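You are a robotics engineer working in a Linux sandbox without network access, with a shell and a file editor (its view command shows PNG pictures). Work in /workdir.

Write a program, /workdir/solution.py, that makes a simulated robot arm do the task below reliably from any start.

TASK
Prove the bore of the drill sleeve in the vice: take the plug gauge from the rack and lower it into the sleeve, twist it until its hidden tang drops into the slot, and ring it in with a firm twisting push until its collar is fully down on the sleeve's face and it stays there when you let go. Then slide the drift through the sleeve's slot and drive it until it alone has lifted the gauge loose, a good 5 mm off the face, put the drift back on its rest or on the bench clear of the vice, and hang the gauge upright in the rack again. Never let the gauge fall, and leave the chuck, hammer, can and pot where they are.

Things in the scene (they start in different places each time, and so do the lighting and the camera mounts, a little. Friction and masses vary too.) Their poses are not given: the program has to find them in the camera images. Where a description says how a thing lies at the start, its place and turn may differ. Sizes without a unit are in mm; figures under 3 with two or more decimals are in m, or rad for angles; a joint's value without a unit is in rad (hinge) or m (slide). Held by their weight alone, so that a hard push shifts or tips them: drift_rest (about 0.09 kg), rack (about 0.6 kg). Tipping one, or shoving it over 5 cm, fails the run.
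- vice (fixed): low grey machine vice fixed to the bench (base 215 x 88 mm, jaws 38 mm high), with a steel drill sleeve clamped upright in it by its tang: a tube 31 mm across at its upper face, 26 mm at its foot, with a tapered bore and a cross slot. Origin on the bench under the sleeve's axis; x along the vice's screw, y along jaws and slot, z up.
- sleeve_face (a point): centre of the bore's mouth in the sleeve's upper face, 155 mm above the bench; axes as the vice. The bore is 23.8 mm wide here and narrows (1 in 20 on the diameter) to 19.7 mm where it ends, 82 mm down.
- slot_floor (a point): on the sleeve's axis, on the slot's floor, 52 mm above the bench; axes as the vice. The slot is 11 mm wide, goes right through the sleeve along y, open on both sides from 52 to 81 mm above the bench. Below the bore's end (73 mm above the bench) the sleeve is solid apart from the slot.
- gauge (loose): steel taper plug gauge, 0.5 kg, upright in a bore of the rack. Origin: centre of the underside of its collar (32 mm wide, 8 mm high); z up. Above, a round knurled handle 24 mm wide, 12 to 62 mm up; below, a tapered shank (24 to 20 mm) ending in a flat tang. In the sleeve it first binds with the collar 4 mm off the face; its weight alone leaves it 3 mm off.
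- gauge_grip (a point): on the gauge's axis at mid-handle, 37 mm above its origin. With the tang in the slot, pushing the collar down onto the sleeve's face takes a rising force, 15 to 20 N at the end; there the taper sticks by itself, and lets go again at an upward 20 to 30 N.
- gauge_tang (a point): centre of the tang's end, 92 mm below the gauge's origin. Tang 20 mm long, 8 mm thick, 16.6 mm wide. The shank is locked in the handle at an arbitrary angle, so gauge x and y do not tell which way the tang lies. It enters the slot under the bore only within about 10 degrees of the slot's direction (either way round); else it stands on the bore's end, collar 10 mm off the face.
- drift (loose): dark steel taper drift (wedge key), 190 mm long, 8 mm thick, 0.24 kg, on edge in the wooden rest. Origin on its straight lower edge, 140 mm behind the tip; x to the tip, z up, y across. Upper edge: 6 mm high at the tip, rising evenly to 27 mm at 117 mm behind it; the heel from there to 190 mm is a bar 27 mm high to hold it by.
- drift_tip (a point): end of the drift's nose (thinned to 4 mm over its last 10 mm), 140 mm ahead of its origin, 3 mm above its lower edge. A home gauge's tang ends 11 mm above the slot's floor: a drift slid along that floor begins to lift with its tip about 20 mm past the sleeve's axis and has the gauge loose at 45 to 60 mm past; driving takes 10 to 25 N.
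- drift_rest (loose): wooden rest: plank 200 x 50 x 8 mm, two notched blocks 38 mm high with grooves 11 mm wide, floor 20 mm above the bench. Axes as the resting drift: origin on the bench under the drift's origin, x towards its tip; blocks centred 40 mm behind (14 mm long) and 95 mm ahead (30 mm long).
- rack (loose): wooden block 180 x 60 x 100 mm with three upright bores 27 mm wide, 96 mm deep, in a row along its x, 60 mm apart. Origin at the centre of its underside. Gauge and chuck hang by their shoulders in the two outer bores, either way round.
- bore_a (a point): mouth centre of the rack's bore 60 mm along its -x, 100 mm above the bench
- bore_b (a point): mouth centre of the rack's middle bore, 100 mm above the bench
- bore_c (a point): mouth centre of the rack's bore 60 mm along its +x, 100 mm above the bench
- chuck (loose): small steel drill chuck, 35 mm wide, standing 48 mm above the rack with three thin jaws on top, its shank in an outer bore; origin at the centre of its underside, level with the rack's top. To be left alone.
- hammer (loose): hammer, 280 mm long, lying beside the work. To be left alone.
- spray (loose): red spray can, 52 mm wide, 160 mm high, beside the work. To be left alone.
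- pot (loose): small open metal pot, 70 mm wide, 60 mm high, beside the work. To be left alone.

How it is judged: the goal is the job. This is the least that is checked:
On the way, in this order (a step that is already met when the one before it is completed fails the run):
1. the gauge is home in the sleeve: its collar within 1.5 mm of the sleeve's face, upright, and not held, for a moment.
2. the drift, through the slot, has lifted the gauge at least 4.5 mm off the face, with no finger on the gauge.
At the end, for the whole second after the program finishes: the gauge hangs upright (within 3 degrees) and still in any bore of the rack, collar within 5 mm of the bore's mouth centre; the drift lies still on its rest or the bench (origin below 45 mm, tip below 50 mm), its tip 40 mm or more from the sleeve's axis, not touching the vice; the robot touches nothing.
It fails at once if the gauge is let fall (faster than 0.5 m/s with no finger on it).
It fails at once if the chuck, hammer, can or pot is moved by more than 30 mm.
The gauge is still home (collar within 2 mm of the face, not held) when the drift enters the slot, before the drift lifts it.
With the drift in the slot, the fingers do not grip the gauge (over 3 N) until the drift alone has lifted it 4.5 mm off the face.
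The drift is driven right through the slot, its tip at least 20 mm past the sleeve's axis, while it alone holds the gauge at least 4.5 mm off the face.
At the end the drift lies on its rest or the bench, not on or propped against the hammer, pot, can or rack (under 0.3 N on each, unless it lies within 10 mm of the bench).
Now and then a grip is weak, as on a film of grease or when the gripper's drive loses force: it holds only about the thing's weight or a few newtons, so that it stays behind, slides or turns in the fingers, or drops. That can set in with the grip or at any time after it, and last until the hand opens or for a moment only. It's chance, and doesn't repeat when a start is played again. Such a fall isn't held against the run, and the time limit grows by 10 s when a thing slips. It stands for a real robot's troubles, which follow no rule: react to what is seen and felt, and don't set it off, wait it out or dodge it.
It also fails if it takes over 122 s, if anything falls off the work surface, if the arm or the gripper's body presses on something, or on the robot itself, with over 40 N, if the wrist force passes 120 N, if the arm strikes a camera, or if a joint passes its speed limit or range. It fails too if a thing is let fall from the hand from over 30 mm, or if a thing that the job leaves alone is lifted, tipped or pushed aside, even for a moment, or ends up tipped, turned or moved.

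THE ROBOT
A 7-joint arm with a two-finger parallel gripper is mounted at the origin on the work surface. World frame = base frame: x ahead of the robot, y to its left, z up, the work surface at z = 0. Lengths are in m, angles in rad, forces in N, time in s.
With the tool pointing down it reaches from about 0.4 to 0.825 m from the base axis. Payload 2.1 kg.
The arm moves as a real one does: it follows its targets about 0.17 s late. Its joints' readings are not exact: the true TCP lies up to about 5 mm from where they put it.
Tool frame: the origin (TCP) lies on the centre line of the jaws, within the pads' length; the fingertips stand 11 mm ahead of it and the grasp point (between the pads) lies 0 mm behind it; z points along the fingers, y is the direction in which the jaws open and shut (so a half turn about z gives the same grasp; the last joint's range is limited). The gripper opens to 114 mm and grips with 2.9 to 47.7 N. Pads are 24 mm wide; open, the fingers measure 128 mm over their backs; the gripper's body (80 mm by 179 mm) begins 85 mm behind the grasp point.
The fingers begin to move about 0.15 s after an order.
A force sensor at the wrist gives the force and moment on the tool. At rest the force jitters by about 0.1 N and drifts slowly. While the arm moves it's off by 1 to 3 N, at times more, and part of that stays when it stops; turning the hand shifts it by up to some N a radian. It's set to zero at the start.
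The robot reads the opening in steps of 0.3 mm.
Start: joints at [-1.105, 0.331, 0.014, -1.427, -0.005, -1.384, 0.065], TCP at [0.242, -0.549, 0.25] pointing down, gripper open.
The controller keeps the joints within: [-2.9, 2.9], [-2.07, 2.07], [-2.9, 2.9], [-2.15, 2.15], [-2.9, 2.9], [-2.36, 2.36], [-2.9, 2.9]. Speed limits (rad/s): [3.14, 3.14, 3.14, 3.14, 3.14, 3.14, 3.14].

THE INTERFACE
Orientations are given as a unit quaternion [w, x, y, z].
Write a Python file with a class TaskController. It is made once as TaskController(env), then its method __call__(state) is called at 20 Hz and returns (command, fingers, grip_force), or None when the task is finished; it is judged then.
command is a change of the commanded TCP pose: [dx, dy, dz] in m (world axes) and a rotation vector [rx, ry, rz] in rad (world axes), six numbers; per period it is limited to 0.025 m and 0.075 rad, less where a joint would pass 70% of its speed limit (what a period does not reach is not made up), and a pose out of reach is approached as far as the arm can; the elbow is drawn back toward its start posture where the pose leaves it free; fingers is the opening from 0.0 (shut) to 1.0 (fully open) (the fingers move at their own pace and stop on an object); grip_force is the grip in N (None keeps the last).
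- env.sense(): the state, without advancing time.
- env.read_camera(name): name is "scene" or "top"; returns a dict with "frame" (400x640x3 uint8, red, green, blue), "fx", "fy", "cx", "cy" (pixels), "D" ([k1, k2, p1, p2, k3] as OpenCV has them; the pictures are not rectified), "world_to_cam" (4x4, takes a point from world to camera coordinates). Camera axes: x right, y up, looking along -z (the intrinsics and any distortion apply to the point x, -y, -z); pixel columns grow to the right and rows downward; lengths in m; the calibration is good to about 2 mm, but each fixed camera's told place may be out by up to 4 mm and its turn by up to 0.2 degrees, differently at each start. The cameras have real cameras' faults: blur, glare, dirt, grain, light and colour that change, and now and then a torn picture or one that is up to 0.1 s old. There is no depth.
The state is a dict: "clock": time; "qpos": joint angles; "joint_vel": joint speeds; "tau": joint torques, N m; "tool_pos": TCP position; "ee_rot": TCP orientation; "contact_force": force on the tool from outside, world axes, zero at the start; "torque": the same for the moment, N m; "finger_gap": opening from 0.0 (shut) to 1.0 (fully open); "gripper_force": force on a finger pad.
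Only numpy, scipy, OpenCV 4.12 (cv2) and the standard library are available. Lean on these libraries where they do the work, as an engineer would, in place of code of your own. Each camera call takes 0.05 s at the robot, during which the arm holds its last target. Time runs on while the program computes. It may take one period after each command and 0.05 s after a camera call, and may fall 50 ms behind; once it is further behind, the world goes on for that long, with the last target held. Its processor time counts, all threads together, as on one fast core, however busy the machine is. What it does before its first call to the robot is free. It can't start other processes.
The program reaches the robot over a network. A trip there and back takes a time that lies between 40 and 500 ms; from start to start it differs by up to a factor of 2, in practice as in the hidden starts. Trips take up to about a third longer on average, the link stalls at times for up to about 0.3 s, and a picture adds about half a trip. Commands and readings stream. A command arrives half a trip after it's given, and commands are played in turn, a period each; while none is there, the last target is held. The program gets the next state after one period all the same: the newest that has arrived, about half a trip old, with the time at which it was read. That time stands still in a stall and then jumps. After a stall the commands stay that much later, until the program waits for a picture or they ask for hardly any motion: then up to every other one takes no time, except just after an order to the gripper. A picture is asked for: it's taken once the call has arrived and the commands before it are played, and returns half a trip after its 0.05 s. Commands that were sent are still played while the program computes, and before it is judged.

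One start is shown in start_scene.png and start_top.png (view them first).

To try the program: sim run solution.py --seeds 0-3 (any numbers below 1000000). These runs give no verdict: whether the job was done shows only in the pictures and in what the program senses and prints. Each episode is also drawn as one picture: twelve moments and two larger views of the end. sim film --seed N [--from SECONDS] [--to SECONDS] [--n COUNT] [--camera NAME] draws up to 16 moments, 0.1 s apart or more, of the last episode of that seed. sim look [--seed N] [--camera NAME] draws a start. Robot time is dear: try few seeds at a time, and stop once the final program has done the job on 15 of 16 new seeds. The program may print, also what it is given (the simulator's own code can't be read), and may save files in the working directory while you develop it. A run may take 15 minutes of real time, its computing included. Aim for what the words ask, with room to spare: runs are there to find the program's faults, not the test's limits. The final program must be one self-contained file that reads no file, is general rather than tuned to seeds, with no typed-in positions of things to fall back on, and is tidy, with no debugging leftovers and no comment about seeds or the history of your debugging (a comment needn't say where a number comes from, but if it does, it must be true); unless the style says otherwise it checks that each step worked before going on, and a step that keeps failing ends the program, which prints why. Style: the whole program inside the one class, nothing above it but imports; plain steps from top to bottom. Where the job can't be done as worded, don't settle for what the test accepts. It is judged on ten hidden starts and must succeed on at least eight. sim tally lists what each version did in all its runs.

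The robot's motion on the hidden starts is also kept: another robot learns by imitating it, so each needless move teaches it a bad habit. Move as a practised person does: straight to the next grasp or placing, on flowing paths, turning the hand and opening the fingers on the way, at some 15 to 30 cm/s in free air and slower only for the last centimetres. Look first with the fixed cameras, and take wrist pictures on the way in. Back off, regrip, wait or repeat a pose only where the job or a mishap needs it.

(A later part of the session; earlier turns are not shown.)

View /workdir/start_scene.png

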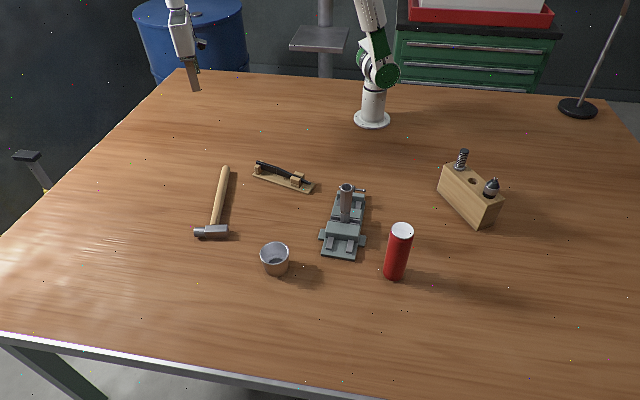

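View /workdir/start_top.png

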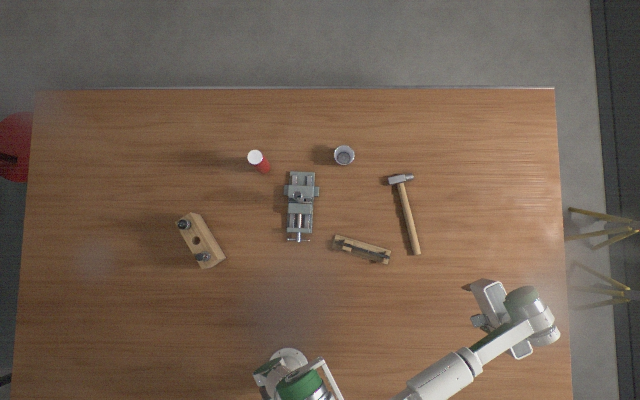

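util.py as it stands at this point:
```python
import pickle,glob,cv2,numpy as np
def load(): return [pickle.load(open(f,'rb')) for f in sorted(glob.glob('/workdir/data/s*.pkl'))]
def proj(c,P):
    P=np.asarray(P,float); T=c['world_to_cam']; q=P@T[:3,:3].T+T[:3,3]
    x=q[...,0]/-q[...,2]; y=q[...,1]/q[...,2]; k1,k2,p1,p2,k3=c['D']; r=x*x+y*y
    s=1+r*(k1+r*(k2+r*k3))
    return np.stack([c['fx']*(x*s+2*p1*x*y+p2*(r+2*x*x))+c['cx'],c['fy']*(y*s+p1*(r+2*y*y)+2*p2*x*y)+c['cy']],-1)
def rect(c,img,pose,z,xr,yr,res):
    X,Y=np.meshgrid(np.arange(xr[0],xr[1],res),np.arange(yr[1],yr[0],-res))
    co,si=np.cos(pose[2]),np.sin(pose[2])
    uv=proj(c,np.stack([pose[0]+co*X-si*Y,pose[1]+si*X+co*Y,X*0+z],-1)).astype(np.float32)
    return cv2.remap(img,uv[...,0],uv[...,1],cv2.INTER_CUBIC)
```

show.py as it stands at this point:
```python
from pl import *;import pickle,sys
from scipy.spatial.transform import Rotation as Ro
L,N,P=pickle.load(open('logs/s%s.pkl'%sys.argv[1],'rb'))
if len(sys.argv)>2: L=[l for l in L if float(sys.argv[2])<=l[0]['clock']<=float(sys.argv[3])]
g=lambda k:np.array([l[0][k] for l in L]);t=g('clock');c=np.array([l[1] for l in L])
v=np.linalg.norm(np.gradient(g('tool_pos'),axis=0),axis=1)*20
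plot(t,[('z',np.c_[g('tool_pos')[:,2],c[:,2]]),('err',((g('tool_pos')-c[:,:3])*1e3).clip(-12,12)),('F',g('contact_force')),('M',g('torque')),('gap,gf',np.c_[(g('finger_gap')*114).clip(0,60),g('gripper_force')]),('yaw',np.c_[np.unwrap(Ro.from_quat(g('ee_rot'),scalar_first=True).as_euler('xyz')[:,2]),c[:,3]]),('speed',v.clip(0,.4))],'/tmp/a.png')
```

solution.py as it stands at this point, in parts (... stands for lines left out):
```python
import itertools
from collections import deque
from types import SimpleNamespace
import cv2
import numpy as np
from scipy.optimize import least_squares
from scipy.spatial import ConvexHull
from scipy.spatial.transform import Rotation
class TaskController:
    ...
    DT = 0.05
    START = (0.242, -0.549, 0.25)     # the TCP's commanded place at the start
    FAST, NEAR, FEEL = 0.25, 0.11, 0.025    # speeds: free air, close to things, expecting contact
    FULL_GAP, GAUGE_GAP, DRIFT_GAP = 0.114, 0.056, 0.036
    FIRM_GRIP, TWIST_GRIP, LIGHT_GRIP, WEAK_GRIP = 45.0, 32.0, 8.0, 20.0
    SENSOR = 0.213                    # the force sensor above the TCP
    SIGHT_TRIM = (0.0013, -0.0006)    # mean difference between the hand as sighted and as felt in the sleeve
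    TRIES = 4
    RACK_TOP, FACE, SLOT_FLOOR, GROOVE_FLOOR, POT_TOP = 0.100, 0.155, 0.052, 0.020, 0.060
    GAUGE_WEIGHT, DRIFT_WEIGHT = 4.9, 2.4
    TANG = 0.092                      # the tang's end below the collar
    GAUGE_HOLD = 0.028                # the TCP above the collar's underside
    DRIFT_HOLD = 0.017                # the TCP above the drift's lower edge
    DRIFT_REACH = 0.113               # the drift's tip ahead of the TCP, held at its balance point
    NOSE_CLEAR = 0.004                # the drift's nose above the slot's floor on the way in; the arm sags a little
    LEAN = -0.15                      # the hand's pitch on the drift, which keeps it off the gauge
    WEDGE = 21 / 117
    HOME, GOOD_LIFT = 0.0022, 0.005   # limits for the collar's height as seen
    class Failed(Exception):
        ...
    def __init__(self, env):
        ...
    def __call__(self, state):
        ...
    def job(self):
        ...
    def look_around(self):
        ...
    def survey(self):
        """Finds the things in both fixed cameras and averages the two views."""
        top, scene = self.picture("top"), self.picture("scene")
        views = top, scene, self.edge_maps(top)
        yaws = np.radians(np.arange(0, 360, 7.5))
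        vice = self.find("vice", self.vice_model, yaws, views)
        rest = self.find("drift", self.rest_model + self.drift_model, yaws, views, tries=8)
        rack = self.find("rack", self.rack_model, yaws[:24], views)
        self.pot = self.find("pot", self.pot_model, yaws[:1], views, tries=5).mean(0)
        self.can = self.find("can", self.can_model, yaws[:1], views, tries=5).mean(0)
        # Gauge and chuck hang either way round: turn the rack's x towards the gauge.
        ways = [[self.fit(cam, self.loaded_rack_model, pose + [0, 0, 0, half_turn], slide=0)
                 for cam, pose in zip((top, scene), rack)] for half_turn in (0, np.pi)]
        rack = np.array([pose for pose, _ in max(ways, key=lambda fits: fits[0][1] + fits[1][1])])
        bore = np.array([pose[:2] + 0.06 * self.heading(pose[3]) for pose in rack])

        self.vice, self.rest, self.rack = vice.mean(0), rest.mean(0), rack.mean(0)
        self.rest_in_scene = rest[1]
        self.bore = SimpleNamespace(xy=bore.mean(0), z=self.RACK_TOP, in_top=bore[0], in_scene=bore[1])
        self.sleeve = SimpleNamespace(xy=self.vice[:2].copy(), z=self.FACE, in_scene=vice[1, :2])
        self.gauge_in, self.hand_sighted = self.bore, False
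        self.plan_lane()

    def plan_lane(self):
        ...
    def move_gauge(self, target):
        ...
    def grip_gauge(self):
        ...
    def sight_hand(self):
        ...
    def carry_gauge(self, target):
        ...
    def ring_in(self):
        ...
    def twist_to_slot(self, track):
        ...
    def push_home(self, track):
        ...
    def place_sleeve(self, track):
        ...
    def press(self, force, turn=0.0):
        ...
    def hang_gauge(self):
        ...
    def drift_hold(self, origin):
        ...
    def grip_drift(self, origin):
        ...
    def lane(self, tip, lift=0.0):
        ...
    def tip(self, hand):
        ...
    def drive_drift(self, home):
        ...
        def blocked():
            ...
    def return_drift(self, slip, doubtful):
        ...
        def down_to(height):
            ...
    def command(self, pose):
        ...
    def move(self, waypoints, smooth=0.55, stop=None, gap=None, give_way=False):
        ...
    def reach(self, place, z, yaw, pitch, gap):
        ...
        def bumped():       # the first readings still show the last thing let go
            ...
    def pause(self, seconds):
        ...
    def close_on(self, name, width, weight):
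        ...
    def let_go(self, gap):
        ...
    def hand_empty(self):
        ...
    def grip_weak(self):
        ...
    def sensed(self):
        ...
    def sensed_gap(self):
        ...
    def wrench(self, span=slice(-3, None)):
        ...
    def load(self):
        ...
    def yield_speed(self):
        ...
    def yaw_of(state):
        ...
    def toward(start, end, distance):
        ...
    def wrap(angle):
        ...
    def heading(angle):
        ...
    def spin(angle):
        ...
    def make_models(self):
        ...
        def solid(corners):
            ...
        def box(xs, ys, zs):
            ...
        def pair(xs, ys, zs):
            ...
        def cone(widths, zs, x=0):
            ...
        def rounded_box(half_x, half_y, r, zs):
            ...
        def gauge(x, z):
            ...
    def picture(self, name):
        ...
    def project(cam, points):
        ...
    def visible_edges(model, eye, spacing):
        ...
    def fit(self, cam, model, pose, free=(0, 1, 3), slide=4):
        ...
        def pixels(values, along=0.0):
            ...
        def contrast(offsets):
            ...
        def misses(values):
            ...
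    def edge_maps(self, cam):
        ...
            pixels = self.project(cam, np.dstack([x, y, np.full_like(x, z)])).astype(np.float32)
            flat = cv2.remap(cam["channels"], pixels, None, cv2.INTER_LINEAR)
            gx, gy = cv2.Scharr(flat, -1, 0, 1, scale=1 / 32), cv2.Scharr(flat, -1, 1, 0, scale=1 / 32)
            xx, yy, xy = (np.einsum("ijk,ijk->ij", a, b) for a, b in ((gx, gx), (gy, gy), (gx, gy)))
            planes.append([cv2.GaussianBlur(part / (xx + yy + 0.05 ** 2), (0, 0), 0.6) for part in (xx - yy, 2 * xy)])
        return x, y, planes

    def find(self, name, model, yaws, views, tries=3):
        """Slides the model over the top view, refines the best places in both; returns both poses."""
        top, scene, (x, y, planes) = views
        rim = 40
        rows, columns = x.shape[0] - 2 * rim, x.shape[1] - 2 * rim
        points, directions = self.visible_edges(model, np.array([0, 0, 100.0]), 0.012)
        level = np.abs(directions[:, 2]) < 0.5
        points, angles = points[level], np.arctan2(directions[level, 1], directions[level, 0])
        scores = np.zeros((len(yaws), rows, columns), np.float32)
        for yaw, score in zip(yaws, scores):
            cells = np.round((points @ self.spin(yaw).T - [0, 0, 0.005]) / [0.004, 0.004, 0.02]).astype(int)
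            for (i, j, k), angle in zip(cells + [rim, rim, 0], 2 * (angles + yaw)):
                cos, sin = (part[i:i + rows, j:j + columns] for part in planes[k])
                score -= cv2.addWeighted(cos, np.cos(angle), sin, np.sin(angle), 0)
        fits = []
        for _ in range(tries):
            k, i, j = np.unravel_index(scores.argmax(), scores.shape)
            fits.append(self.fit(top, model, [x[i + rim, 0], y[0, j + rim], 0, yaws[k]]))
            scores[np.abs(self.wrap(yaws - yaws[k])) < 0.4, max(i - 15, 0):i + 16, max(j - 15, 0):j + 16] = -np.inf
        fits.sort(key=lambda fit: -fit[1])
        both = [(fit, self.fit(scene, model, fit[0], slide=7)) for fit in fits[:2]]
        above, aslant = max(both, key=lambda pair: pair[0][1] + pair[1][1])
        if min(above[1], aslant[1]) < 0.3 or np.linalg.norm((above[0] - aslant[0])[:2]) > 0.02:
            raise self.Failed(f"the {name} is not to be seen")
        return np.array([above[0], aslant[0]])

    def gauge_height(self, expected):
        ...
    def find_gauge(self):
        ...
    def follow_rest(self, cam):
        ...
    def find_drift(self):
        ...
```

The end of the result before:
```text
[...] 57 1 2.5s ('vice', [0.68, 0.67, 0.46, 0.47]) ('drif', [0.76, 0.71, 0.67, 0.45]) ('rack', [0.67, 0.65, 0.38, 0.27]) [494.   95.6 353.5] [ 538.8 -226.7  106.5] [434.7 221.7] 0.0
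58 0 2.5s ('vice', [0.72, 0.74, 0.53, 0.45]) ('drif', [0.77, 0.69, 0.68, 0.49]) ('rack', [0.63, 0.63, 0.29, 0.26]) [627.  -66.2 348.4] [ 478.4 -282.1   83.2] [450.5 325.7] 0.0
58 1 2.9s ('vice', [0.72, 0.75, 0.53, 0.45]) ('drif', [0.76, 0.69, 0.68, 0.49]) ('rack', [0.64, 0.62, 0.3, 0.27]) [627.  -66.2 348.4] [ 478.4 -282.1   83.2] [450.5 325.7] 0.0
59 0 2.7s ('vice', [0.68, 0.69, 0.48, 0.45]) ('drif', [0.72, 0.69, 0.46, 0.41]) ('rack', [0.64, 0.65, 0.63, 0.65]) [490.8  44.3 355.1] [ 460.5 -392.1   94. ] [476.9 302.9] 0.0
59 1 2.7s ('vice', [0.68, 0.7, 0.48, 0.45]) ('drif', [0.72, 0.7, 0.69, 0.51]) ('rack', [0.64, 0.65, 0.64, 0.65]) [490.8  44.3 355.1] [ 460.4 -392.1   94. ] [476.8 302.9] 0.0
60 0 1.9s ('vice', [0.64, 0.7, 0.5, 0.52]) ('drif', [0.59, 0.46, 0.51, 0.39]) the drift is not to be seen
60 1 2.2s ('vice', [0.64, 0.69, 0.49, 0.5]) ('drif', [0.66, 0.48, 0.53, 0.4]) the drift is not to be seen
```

```bash
cd /workdir && cat > t8.py <<'E'
from util import *; import time
from src import TaskController as T
np.set_printoptions(suppress=True,precision=1,linewidth=220)
D=load();K=np.array([1e3,1e3,1e3,57.3]);ims=[]
for s,k in ((26,0),(42,0),(60,0),(39,0)):
    d=D[s]
    class Env:
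        def read_camera(self,n): return d[n][k]
    t=T(Env()); f=t.fit; best=[]
    def fit(cam,m,p,**kw):
        t0=time.process_time(); r=f(cam,m,p,**kw); print('   ',np.array(p)*K,r[0]*K,round(r[1],2),round(time.process_time()-t0,3)); best.append(r); return r
    t.fit=fit; top,sc=t.picture('top'),t.picture('scene'); m=t.rest_model+t.drift_model
    print(s)
    try: t.find('d',m,np.radians(np.arange(0,360,7.5)),(top,sc,t.edge_maps(top)),tries=8)
    except T.Failed: pass
    p=max(best[:8],key=lambda r:r[1])[0]; q=p+[*(0.09*t.heading(p[3])),0,np.pi]
    print(' flip'); r=fit(top,m,q); fit(sc,m,r[0],slide=7)
    row=[]
    for c in (top,sc):
        u,v=proj(c,np.r_[(p[:2]+q[:2])/2,0]).astype(int); row.append(cv2.resize(c['frame'][v-45:v+45,u-70:u+70,::-1],None,fx=4,fy=4,interpolation=cv2.INTER_CUBIC))
    ims.append(np.hstack(row))
cv2.imwrite('/tmp/a.png',np.vstack(ims))
E
python3 t8.py
```

View /tmp/a.png

```text
26
    [ 560. -428.    0.  180.] [ 564.4 -433.1    0.   180.8] 0.37 0.059
    [ 496. -204.    0.   90.] [ 498.4 -202.2    0.    90.2] 0.42 0.05
    [ 416. -428.    0.    0.] [ 414.6 -436.     0.     1. ] 0.34 0.051
    [ 496. -428.    0.  180.] [ 505.2 -434.2    0.   181.1] 0.34 0.053
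    [ 480. -428.    0.    0.] [ 473.4 -434.7    0.     0.4] 0.37 0.057
    [ 492. -116.    0.  270.] [ 497.2 -112.3    0.   266.6] 0.67 0.058
    [ 352. -428.    0.    0.] [ 365.6 -436.8    0.     1.5] 0.27 0.06
    [516.   80.    0.  187.5] [514.9  80.2   0.  188.3] 0.35 0.045
    [ 497.2 -112.3    0.   266.6] [ 505.6 -112.6    0.   266.8] 0.5 0.303
    [ 498.4 -202.2    0.    90.2] [ 500.6 -201.2    0.    86.8] 0.72 0.075
 flip
    [ 491.9 -202.2    0.   446.6] [ 491.8 -201.9    0.   446.4] 0.71 0.047
    [ 491.8 -201.9    0.   446.4] [ 500.6 -201.3    0.   446.9] 0.71 0.065
42
    [ 584. -420.    0.  180.] [ 588.1 -420.     0.   179.8] 0.3 0.036
    [ 496. -420.    0.    0.] [ 497.4 -420.     0.    -0.6] 0.29 0.032
    [ 520. -416.    0.  180.] [ 532.7 -419.8    0.   179.1] 0.3 0.04
    [ 432. -416.    0.    0.] [ 442.4 -418.5    0.     0.5] 0.32 0.04
    [ 372. -316.    0.   75.] [ 367.9 -315.8    0.    74.6] 0.44 0.03
    [ 388.  -232.     0.   262.5] [ 392.9 -229.3    0.   259. ] 0.64 0.04
    [468.  332.    0.    7.5] [465.1 335.    0.    5.1] 0.32 0.037
    [ 360. -380.    0.   75.] [ 365.6 -364.5    0.    78.2] 0.47 0.036
    [ 392.9 -229.3    0.   259. ] [ 386.5 -252.8    0.   258.7] 0.48 0.076
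    [ 365.6 -364.5    0.    78.2] [ 369.2 -338.3    0.    78.5] 0.43 0.073
 flip
    [ 375.7 -317.6    0.   439. ] [ 375.6 -317.6    0.   439. ] 0.75 0.031
    [ 375.6 -317.6    0.   439. ] [ 374.3 -315.1    0.   438.9] 0.68 0.053
60
    [ 456. -440.    0.    0.] [ 453.6 -437.1    0.    -2.5] 0.48 0.047
    [ 548. -440.    0.  180.] [ 551.6 -442.     0.   177.3] 0.51 0.037
    [ 612. -444.    0.  180.] [ 612.  -444.7    0.   177.5] 0.46 0.052
    [ 416. -336.    0.   90.] [ 413.7 -333.9    0.    89.2] 0.5 0.041
    [ 520. -444.    0.    0.] [ 520.8 -440.4    0.    -2.2] 0.47 0.048
    [ 420. -248.    0.  270.] [ 415.5 -244.1    0.   272.7] 0.59 0.042
    [ 416. -176.    0.  270.] [ 414.8 -177.4    0.   270.6] 0.46 0.043
    [ 392. -440.    0.    0.] [ 405.9 -435.9    0.    -2.1] 0.41 0.058
    [ 415.5 -244.1    0.   272.7] [ 417.3 -265.3    0.   273.2] 0.46 0.171
    [ 551.6 -442.     0.   177.3] [ 570.5 -442.6    0.   176.4] 0.39 0.064
 flip
    [ 419.6 -334.     0.   452.7] [ 420.1 -333.6    0.   453. ] 0.69 0.038
    [ 420.1 -333.6    0.   453. ] [ 421.4 -335.7    0.   453.5] 0.67 0.057
39
    [ 492.  -420.     0.   337.5] [ 490.7 -433.7    0.   336.4] 0.24 0.051
    [ 572.  -456.     0.   157.5] [ 572.8 -469.2    0.   157.5] 0.26 0.049
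    [ 572.  -324.     0.    82.5] [ 572.  -320.5    0.    81.1] 0.45 0.045
    [ 584.  -232.     0.   262.5] [ 585.5 -232.     0.   261.9] 0.36 0.045
    [ 692.  -112.     0.   172.5] [ 689.7 -111.6    0.   172.3] 0.3 0.052
    [ 428.  -392.     0.   337.5] [ 426.4 -404.2    0.   334.2] 0.26 0.061
    [ 612.  -128.     0.   352.5] [ 596.5 -123.4    0.   352.3] 0.33 0.047
    [ 508.  -428.     0.   157.5] [ 514.5 -443.3    0.   156.8] 0.22 0.052
    [ 572.  -320.5    0.    81.1] [ 572.7 -315.3    0.    81.2] 0.67 0.062
    [ 585.5 -232.     0.   261.9] [ 585.9 -227.3    0.   261.4] 0.48 0.065
 flip
    [ 586.  -231.6    0.   261.1] [ 585.6 -232.     0.   261.8] 0.36 0.037
    [ 585.6 -232.     0.   261.8] [ 585.9 -227.3    0.   261.4] 0.48 0.049
```

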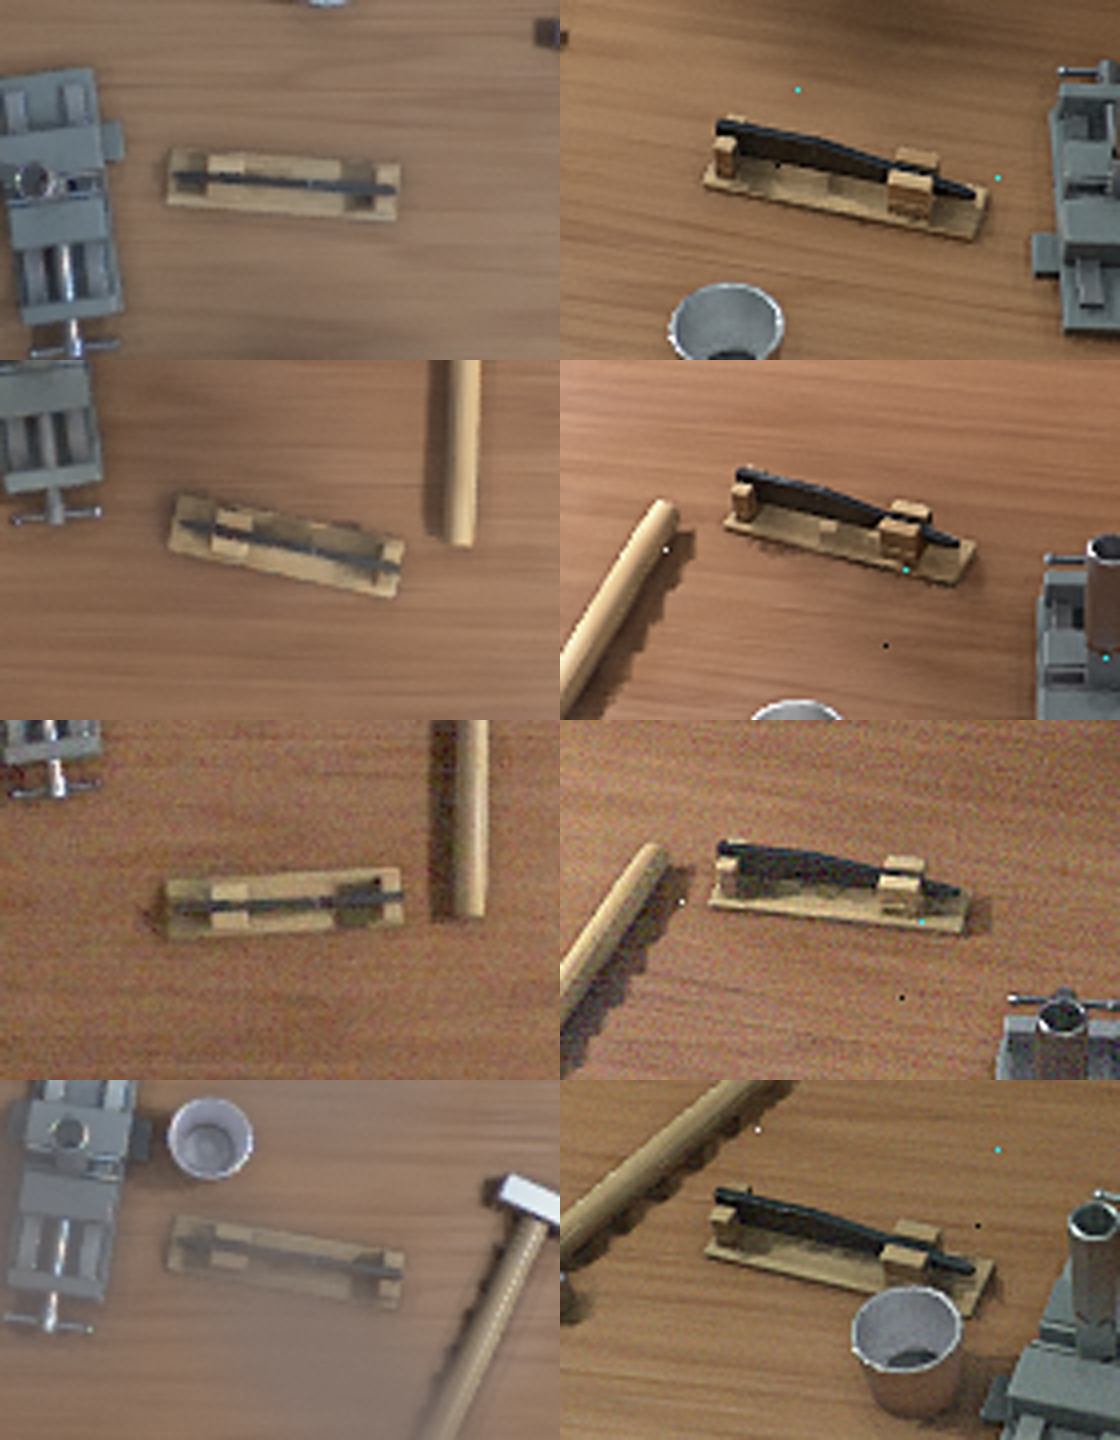

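```bash
cd /workdir && cp src.py v3.py && python3 - <<'E'
s=open('src.py').read()
s=s.replace("""self.rest_model + self.drift_model, yaws, views, tries=8)""","""self.rest_model + self.drift_model, yaws / 2, views, tries=8, middle=0.045)""")
s=s.replace('''    def find(self, name, model, yaws, views, tries=3):
        """Slides the model over the top view, refines the best places in both; returns both poses."""
''','''    def find(self, name, model, yaws, views, tries=3, middle=None):
        """Slides the model over the top view, refines the best places in both; returns both poses.

        A thing that looks much alike either way round is also tried half turned about x = middle.
        """
''')
s=s.replace('''        fits.sort(key=lambda fit: -fit[1])
        both = [(fit, self.fit(scene, model, fit[0], slide=7)) for fit in fits[:2]]
        above, aslant = max(both, key=lambda pair: pair[0][1] + pair[1][1])
''','''        fits = sorted(fits, key=lambda fit: -fit[1])[:3 if middle else 2]
        if middle:
            fits += [self.fit(top, model, pose + [*2 * middle * self.heading(pose[3]), 0, np.pi]) for pose, _ in fits]
        both = [(fit, self.fit(scene, model, fit[0], slide=7)) for fit in fits]
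        above, aslant = max(both, key=lambda pair: pair[0][1] + pair[1][1])
        above = max(above, self.fit(top, model, aslant[0], slide=5), key=lambda fit: fit[1])
        aslant = max(aslant, self.fit(scene, model, aslant[0]), key=lambda fit: fit[1])
''')
open('src.py','w').write(s)
E
cat > t9.py <<'E'
from util import *; import time,os
from multiprocessing import Pool
from src import TaskController as T
np.set_printoptions(suppress=True,precision=1,linewidth=220)
D=load()
def run(s):
    d=D[s]; R=[];M=[];rng=np.random.default_rng(s);tt=[]
    for k in range(5):
        class Env:
            def read_camera(self,n):
                c=dict(d[n][k%2])
                if k>1: c['frame']=np.clip(c['frame']*rng.uniform(.7,1.1)+rng.normal(0,3,c['frame'].shape),0,255).astype(np.uint8)
                return c
        t=T(Env()); o=[]; t.note=lambda *a:o.append(a); f=t.find; off=rng.uniform(-.03,.03)*(k>1)+np.pi*(k==4)
        t.find=lambda n,m,y,v,**kw:f(n,m,y+(off if n=='drift' else (off%np.pi if off%np.pi<1 else off%np.pi-np.pi)*2),v,**kw)
        t0=time.process_time()
        try: t.survey()
        except T.Failed as e: return s,k,str(e),o[-1]
        tt.append(time.process_time()-t0)
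        w=lambda p:[p[0]*1e3,p[1]*1e3,t.wrap(p[3])*57.3]
        R.append(np.r_[w(t.vice),w(t.rest),t.bore.xy*1e3,t.pot[:2]*1e3,t.can[:2]*1e3])
        sc=sorted(sum(p) for p in o[1][2]); M.append([sc[-1],sc[-1]-[x for x in sc if x<sc[-1]-.04][-1]]+[max(map(sum,a[2])) for a in o[:5]]+[np.abs(a[3][3])*.0573 for a in o[:3]])
    M=np.array(M)
    return s,round(np.mean(tt),1),np.mean(R,0)[3:6],np.ptp(R,axis=0),(M.min(0)[1:7]*100).astype(int),M.max(0)[7:]
with Pool(os.cpu_count()) as p:
    for r in p.imap(run,range(len(D))): print(*r)
E
nproc; OMP_NUM_THREADS=1 OPENBLAS_NUM_THREADS=1 python3 t9.py
```

```text
4
0 3.7 [ 636.2 -312.3   97.6] [0.1 0.2 0.1 0.1 0.1 0.  0.2 0.3 0.1 0.1 0.9 1.5] [ 23 130 134 119 147 114] [0.1 0.3 0.2]
1 3.7 [ 506.  -269.5   91.6] [0.1 0.1 0.  0.  0.1 0.  0.  0.1 0.2 0.2 0.4 0.2] [ 28 145 145 130 146 119] [0.1 0.1 0.2]
2 3.3 [ 440.8 -344.9   55. ] [0.  0.1 0.  0.1 0.2 0.1 0.2 0.1 0.1 0.2 1.2 0.8] [ 26 141 126 118 145 120] [0.3 0.1 0.5]
3 3.2 [ 571.3 -372.2   80.3] [0.1 0.1 0.  0.1 0.1 0.1 0.1 0.1 0.2 0.2 0.2 0.6] [ 31 141 144 129 141 129] [0.2 0.2 0.5]
4 2.6 [ 638.8 -186.7   87.7] [0.1 0.  0.  0.1 0.1 0.1 0.6 0.2 0.1 0.2 1.1 1. ] [ 30 133 130 119 143 122] [0.2 0.5 0.3]
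5 3.4 [ 473.2 -276.1   70. ] [0.2 0.1 0.1 0.2 0.1 0.1 0.1 0.1 0.4 0.2 1.5 1. ] [ 19 136 136 126 145 112] [0.3 0.1 0.5]
6 3.4 [ 630.8 -256.1   93.4] [0.1 0.1 0.  0.1 0.1 0.1 0.1 0.1 0.2 0.1 0.8 0.6] [ 26 136 131 125 144 110] [0.2 0.7 0.1]
7 2.9 [ 457.5 -225.4   94.7] [0.  0.1 0.  0.1 0.1 0.1 0.1 0.1 0.1 0.1 0.1 0.5] [ 31 144 144 127 144 121] [0.2 0.2 0.4]
8 3.5 [ 552.9 -219.8   87.9] [0.1 0.  0.1 0.1 0.1 0.1 0.2 0.1 0.1 0.  0.4 1.1] [ 33 133 132 119 149 125] [0.4 0.1 0.2]
9 3.5 [ 607.4 -310.3  104.8] [0.1 0.1 0.  0.1 0.1 0.1 0.4 0.3 0.1 0.1 0.4 0.7] [ 26 144 140 110 146 127] [0.1 0.  0.5]
10 3.5 [ 418.3 -354.1   95.4] [0.1 0.1 0.  0.  0.1 0.  0.1 0.1 0.1 0.2 0.5 1.2] [ 28 140 145 125 151 125] [0.2 0.  0.5]
11 3.6 [ 428.6 -356.3   58.6] [0.2 0.1 0.  0.1 0.1 0.1 0.2 0.2 0.2 0.2 0.8 1. ] [ 30 135 120 120 140 119] [0.3 0.5 0.6]
12 3.6 [ 564.  -261.4   84.5] [0.1 0.1 0.  0.1 0.2 0.1 0.2 0.1 0.2 0.1 0.4 0.1] [ 24 141 131 122 141 127] [0.1 0.1 0.2]
13 3.5 [ 504.7 -140.9   91.5] [0.1 0.1 0.  0.1 0.3 0.1 0.1 0.1 0.1 0.1 0.5 1.2] [ 27 138 136 122 140 111] [0.1 0.3 0.4]
14 3.5 [ 500.2 -372.7   82.8] [0.1 0.2 0.2 0.1 0.2 0.  0.1 0.1 0.1 0.2 0.5 0.6] [ 21 139 140 121 150 119] [0.3 0.1 0.3]
15 3.7 [ 624.1 -325.6   89.4] [0.1 0.1 0.  0.  0.3 0.1 0.1 0.2 0.1 0.1 1.3 1. ] [ 27 140 128 120 138 121] [0.1 0.5 0.3]
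16 3.6 [ 541.1 -232.4  113.6] [0.1 0.1 0.  0.1 0.2 0.2 0.  0.3 0.2 0.1 1.  0.8] [ 28 137 131 112 147 106] [0.1 0.1 0.2]
17 3.5 [ 452.6 -247.4   95.9] [0.  0.  0.  0.1 0.1 0.1 0.1 0.2 0.1 0.2 0.7 0.9] [ 23 139 138 119 144 123] [0.3 0.2 0.3]
18 3.2 [ 479.  -329.1   76.1] [0.1 0.2 0.1 0.1 0.1 0.1 0.2 0.1 0.1 0.2 1.  0.8] [ 24 134 145 130 156 119] [0.3 0.1 0.4]
19 3.4 [ 552.3 -269.1   92.3] [0.  0.1 0.1 0.1 0.1 0.1 0.1 0.1 0.2 0.1 0.1 0.2] [ 25 134 139 124 149 118] [0.2 0.4 0.4]
20 2.6 [ 448.4 -409.4   90.2] [0.1 0.  0.  0.1 0.1 0.  0.1 0.1 0.2 0.2 0.3 0.6] [ 24 139 139 131 143 118] [0.4 0.3 0.1]
21 3.7 [ 397.8 -348.3   53. ] [0.  0.1 0.1 0.1 0.2 0.1 0.1 0.2 0.1 0.3 0.7 0.9] [ 28 137 122 121 143 123] [0.2 0.3 0.4]
22 3.5 [ 620.  -240.   110.9] [0.1 0.  0.1 0.1 0.1 0.1 0.1 0.1 0.2 0.1 0.9 0.9] [ 29 135 130 114 144 120] [0.2 0.2 0.5]
23 3.1 [ 589.5 -183.2   86.2] [0.1 0.1 0.1 0.  0.  0.1 0.1 0.1 0.1 0.1 1.1 0.6] [ 29 137 142 120 145 121] [0.4 0.4 0.3]
24 4.0 [ 560.2 -355.9   67.9] [0.1 0.  0.1 0.1 0.1 0.1 0.2 0.2 0.  0.1 0.8 0.7] [ 29 137 128 118 150 123] [0.1 0.1 0.2]
25 4.1 [ 412.6 -365.2   90.7] [0.1 0.1 0.1 0.1 0.2 0.1 0.3 0.1 0.1 0.2 0.7 0.4] [ 24 137 125 115 143 113] [0.2 0.8 0.3]
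26 3.3 [ 496.2 -201.6   86.6] [0.  0.1 0.  0.1 0.1 0.1 0.1 0.1 0.1 0.1 0.7 1.2] [ 23 145 142 124 150 124] [0.3 0.6 0.6]
27 3.4 [ 464.  -357.7   69.1] [0.  0.1 0.  0.1 0.1 0.  0.  0.1 0.1 0.2 1.  0.9] [ 21 136 129 125 144 117] [0.  0.3 0.8]
28 3.2 [ 507.1 -266.1  116.2] [0.  0.  0.  0.1 0.1 0.1 0.3 0.1 0.1 0.1 0.2 0.1] [ 16 130 149 118 147 114] [0.3 0.2 0.4]
29 3.9 [ 393.5 -373.    66.8] [0.1 0.1 0.1 0.1 0.1 0.1 0.1 0.1 0.1 0.  0.9 0.4] [ 29 130 127 127 151 119] [0.1 0.2 0.2]
30 3.9 [ 511.9 -268.6   72.5] [0.  0.  0.1 0.1 0.1 0.1 0.2 0.2 0.1 0.2 0.9 0.2] [ 30 141 140 119 152 119] [0.  0.4 0.7]
31 3.7 [ 442.9 -186.5   91.4] [0.1 0.  0.  0.1 0.1 0.1 0.1 0.1 0.2 0.2 0.5 0.7] [ 25 139 147 125 146 121] [0.1 0.3 0.3]
32 3.7 [ 556.2 -297.7   92.1] [0.1 0.  0.  0.1 0.2 0.1 0.1 0.2 0.1 0.2 0.4 1. ] [ 25 141 146 122 141 126] [0.1 0.2 0.4]
33 3.5 [ 562.  -236.5  100. ] [0.1 0.  0.1 0.1 0.1 0.1 0.1 0.1 0.1 0.1 0.4 0.7] [ 27 138 138 123 140 124] [0.1 0.2 0.3]
34 3.7 [ 616.3 -292.7  106.6] [0.1 0.1 0.1 0.1 0.1 0.1 0.3 0.1 0.2 0.2 0.8 1.3] [ 23 134 142 125 146 122] [0.3 0.5 0.7]
35 3.9 [ 559.7 -376.1   99. ] [0.  0.1 0.  0.1 0.3 0.1 0.1 0.1 0.2 0.1 0.7 0.7] [ 27 142 134 129 145 123] [0.1 0.4 0.3]
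36 3.7 [ 485.1 -294.7   98.4] [0.  0.1 0.  0.  0.2 0.  0.1 0.1 0.1 0.2 0.8 0.5] [ 26 140 147 124 139 114] [0.2 0.2 0.3]
37 2.8 [ 398.6 -300.5   61.8] [0.1 0.  0.  0.2 0.1 0.1 0.6 0.2 0.  0.1 0.9 0.5] [ 17 138 131 129 156 129] [0.1 0.5 0.2]
38 3.6 [ 439.  -361.    73.8] [0.1 0.  0.  0.1 0.2 0.1 0.1 0.1 0.2 0.1 0.2 1. ] [ 26 141 131 133 150 118] [0.1 0.6 0.1]
39 3.5 [ 572.4 -318.    81.1] [0.1 0.  0.1 0.1 0.3 0.2 0.1 0.1 0.1 0.1 0.9 0.7] [ 25 133 110 119 137 124] [0.1 0.2 0.7]
40 3.6 [ 438.3 -349.7   70.5] [0.1 0.  0.1 0.1 0.1 0.1 0.6 0.2 0.1 0.2 0.5 0.3] [ 20 137 130 129 144 119] [0.2 0.2 0.4]
41 3.0 [ 634.2 -311.7   92.7] [0.1 0.1 0.  0.1 0.2 0.1 0.1 0.1 0.2 0.1 1.  0.9] [ 31 134 139 112 137 123] [0.1 0.1 0.5]
42 3.5 [ 374.9 -316.4   78.9] [0.1 0.  0.1 0.1 0.1 0.  0.1 0.1 0.4 0.2 0.5 0.8] [ 25 143 141 127 140 127] [0.1 0.1 0.9]
43 3.6 [ 533.8 -201.3   86.6] [0.  0.  0.1 0.  0.1 0.  0.9 0.3 0.1 0.1 0.2 0.4] [ 28 136 146 129 141 129] [0.1 0.1 0.3]
44 3.3 [ 447.6 -202.    86. ] [0.1 0.1 0.  0.1 0.1 0.1 0.3 0.2 0.2 0.2 0.4 0.4] [ 23 131 138 116 146 114] [0.2 0.3 0.3]
45 4.1 [ 515.7 -341.8   83.8] [0.2 0.1 0.1 0.2 0.1 0.1 0.2 0.2 0.2 0.2 0.8 1.1] [ 14 134 125 124 148 121] [0.5 0.3 0.1]
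46 3.8 [ 488.3 -279.3   92.7] [0.1 0.  0.1 0.1 0.1 0.1 0.1 0.1 0.  0.1 0.7 0.7] [ 26 136 146 130 152 128] [0.2 0.5 0.4]
47 3.3 [ 437.6 -389.9   92.9] [0.1 0.1 0.1 0.1 0.1 0.1 0.1 0.1 0.2 0.1 0.7 0.7] [ 26 131 132 120 149 122] [0.3 0.5 0.5]
48 3.4 [ 457.1 -282.    92.5] [0.2 0.1 0.1 0.1 0.3 0.1 0.5 0.1 0.1 0.2 1.  1.9] [ 19 135 137 125 145 122] [0.5 0.3 0.7]
49 3.2 [ 581.2 -234.8  108.2] [0.1 0.1 0.1 0.2 0.3 0.1 0.2 0.2 0.1 0.2 0.8 1.1] [ 21 142 129 127 141 120] [0.1 0.2 0.8]
50 3.6 [ 468.1 -282.5   91.5] [0.1 0.1 0.  0.1 0.1 0.1 0.1 0.1 0.1 0.  0.4 0.9] [ 26 143 137 124 147 124] [0.1 0.2 0.3]
51 3.2 [ 513.6 -400.9   84.6] [0.1 0.1 0.  0.1 0.2 0.1 0.1 0.  0.3 0.3 0.3 1.2] [ 20 129 122 126 134 121] [0.3 0.2 0.7]
52 3.3 [ 564.2 -129.    86. ] [0.1 0.1 0.  0.1 0.  0.1 0.1 0.  0.1 0.1 0.8 1.2] [ 29 131 135 125 153 115] [0.2 0.2 0.4]
53 3.0 [ 563.4 -190.3  108.7] [0.1 0.  0.  0.  0.2 0.  0.1 0.1 0.1 0.1 0.9 0.5] [ 23 135 135 123 147 117] [0.1 0.5 0.5]
54 3.9 [ 390.1 -357.1   63. ] [0.  0.1 0.  0.1 0.1 0.1 0.2 0.1 0.1 0.  0.3 0.6] [ 22 142 129 136 147 137] [0.2 0.3 0.3]
55 3.8 [ 557.9 -349.6  103.1] [0.1 0.1 0.  0.1 0.1 0.  0.1 0.1 0.2 0.2 0.2 1.5] [ 24 139 134 124 145 118] [0.4 0.3 0.5]
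56 3.4 [ 551.3 -296.4   86.1] [0.1 0.  0.1 0.1 0.1 0.  0.1 0.1 0.  0.1 0.3 0.1] [ 12 144 140 122 141 135] [0.  0.1 0.3]
57 3.5 [ 538.8 -226.7  106.5] [0.  0.  0.  0.1 0.1 0.1 0.2 0.1 0.1 0.2 0.7 0.3] [ 29 134 144 132 140 127] [0.1 0.2 0.5]
58 4.5 [ 478.4 -282.1   83.2] [0.  0.  0.  0.  0.1 0.  0.2 0.3 0.2 0.1 0.8 1.6] [ 25 144 144 122 146 123] [0.1 0.4 0.5]
59 3.7 [ 460.4 -392.2   93.9] [0.1 0.1 0.1 0.1 0.1 0.1 0.1 0.1 0.1 0.1 1.1 0.5] [ 18 134 137 126 149 119] [0.2 0.3 0.6]
60 3.5 [ 420.7 -334.7   93.2] [0.2 0.1 0.1 0.1 0.1 0.1 0.1 0.2 0.1 0.1 1.4 1.1] [ 20 131 132 133 147 114] [0.3 0.5 0.3]
```

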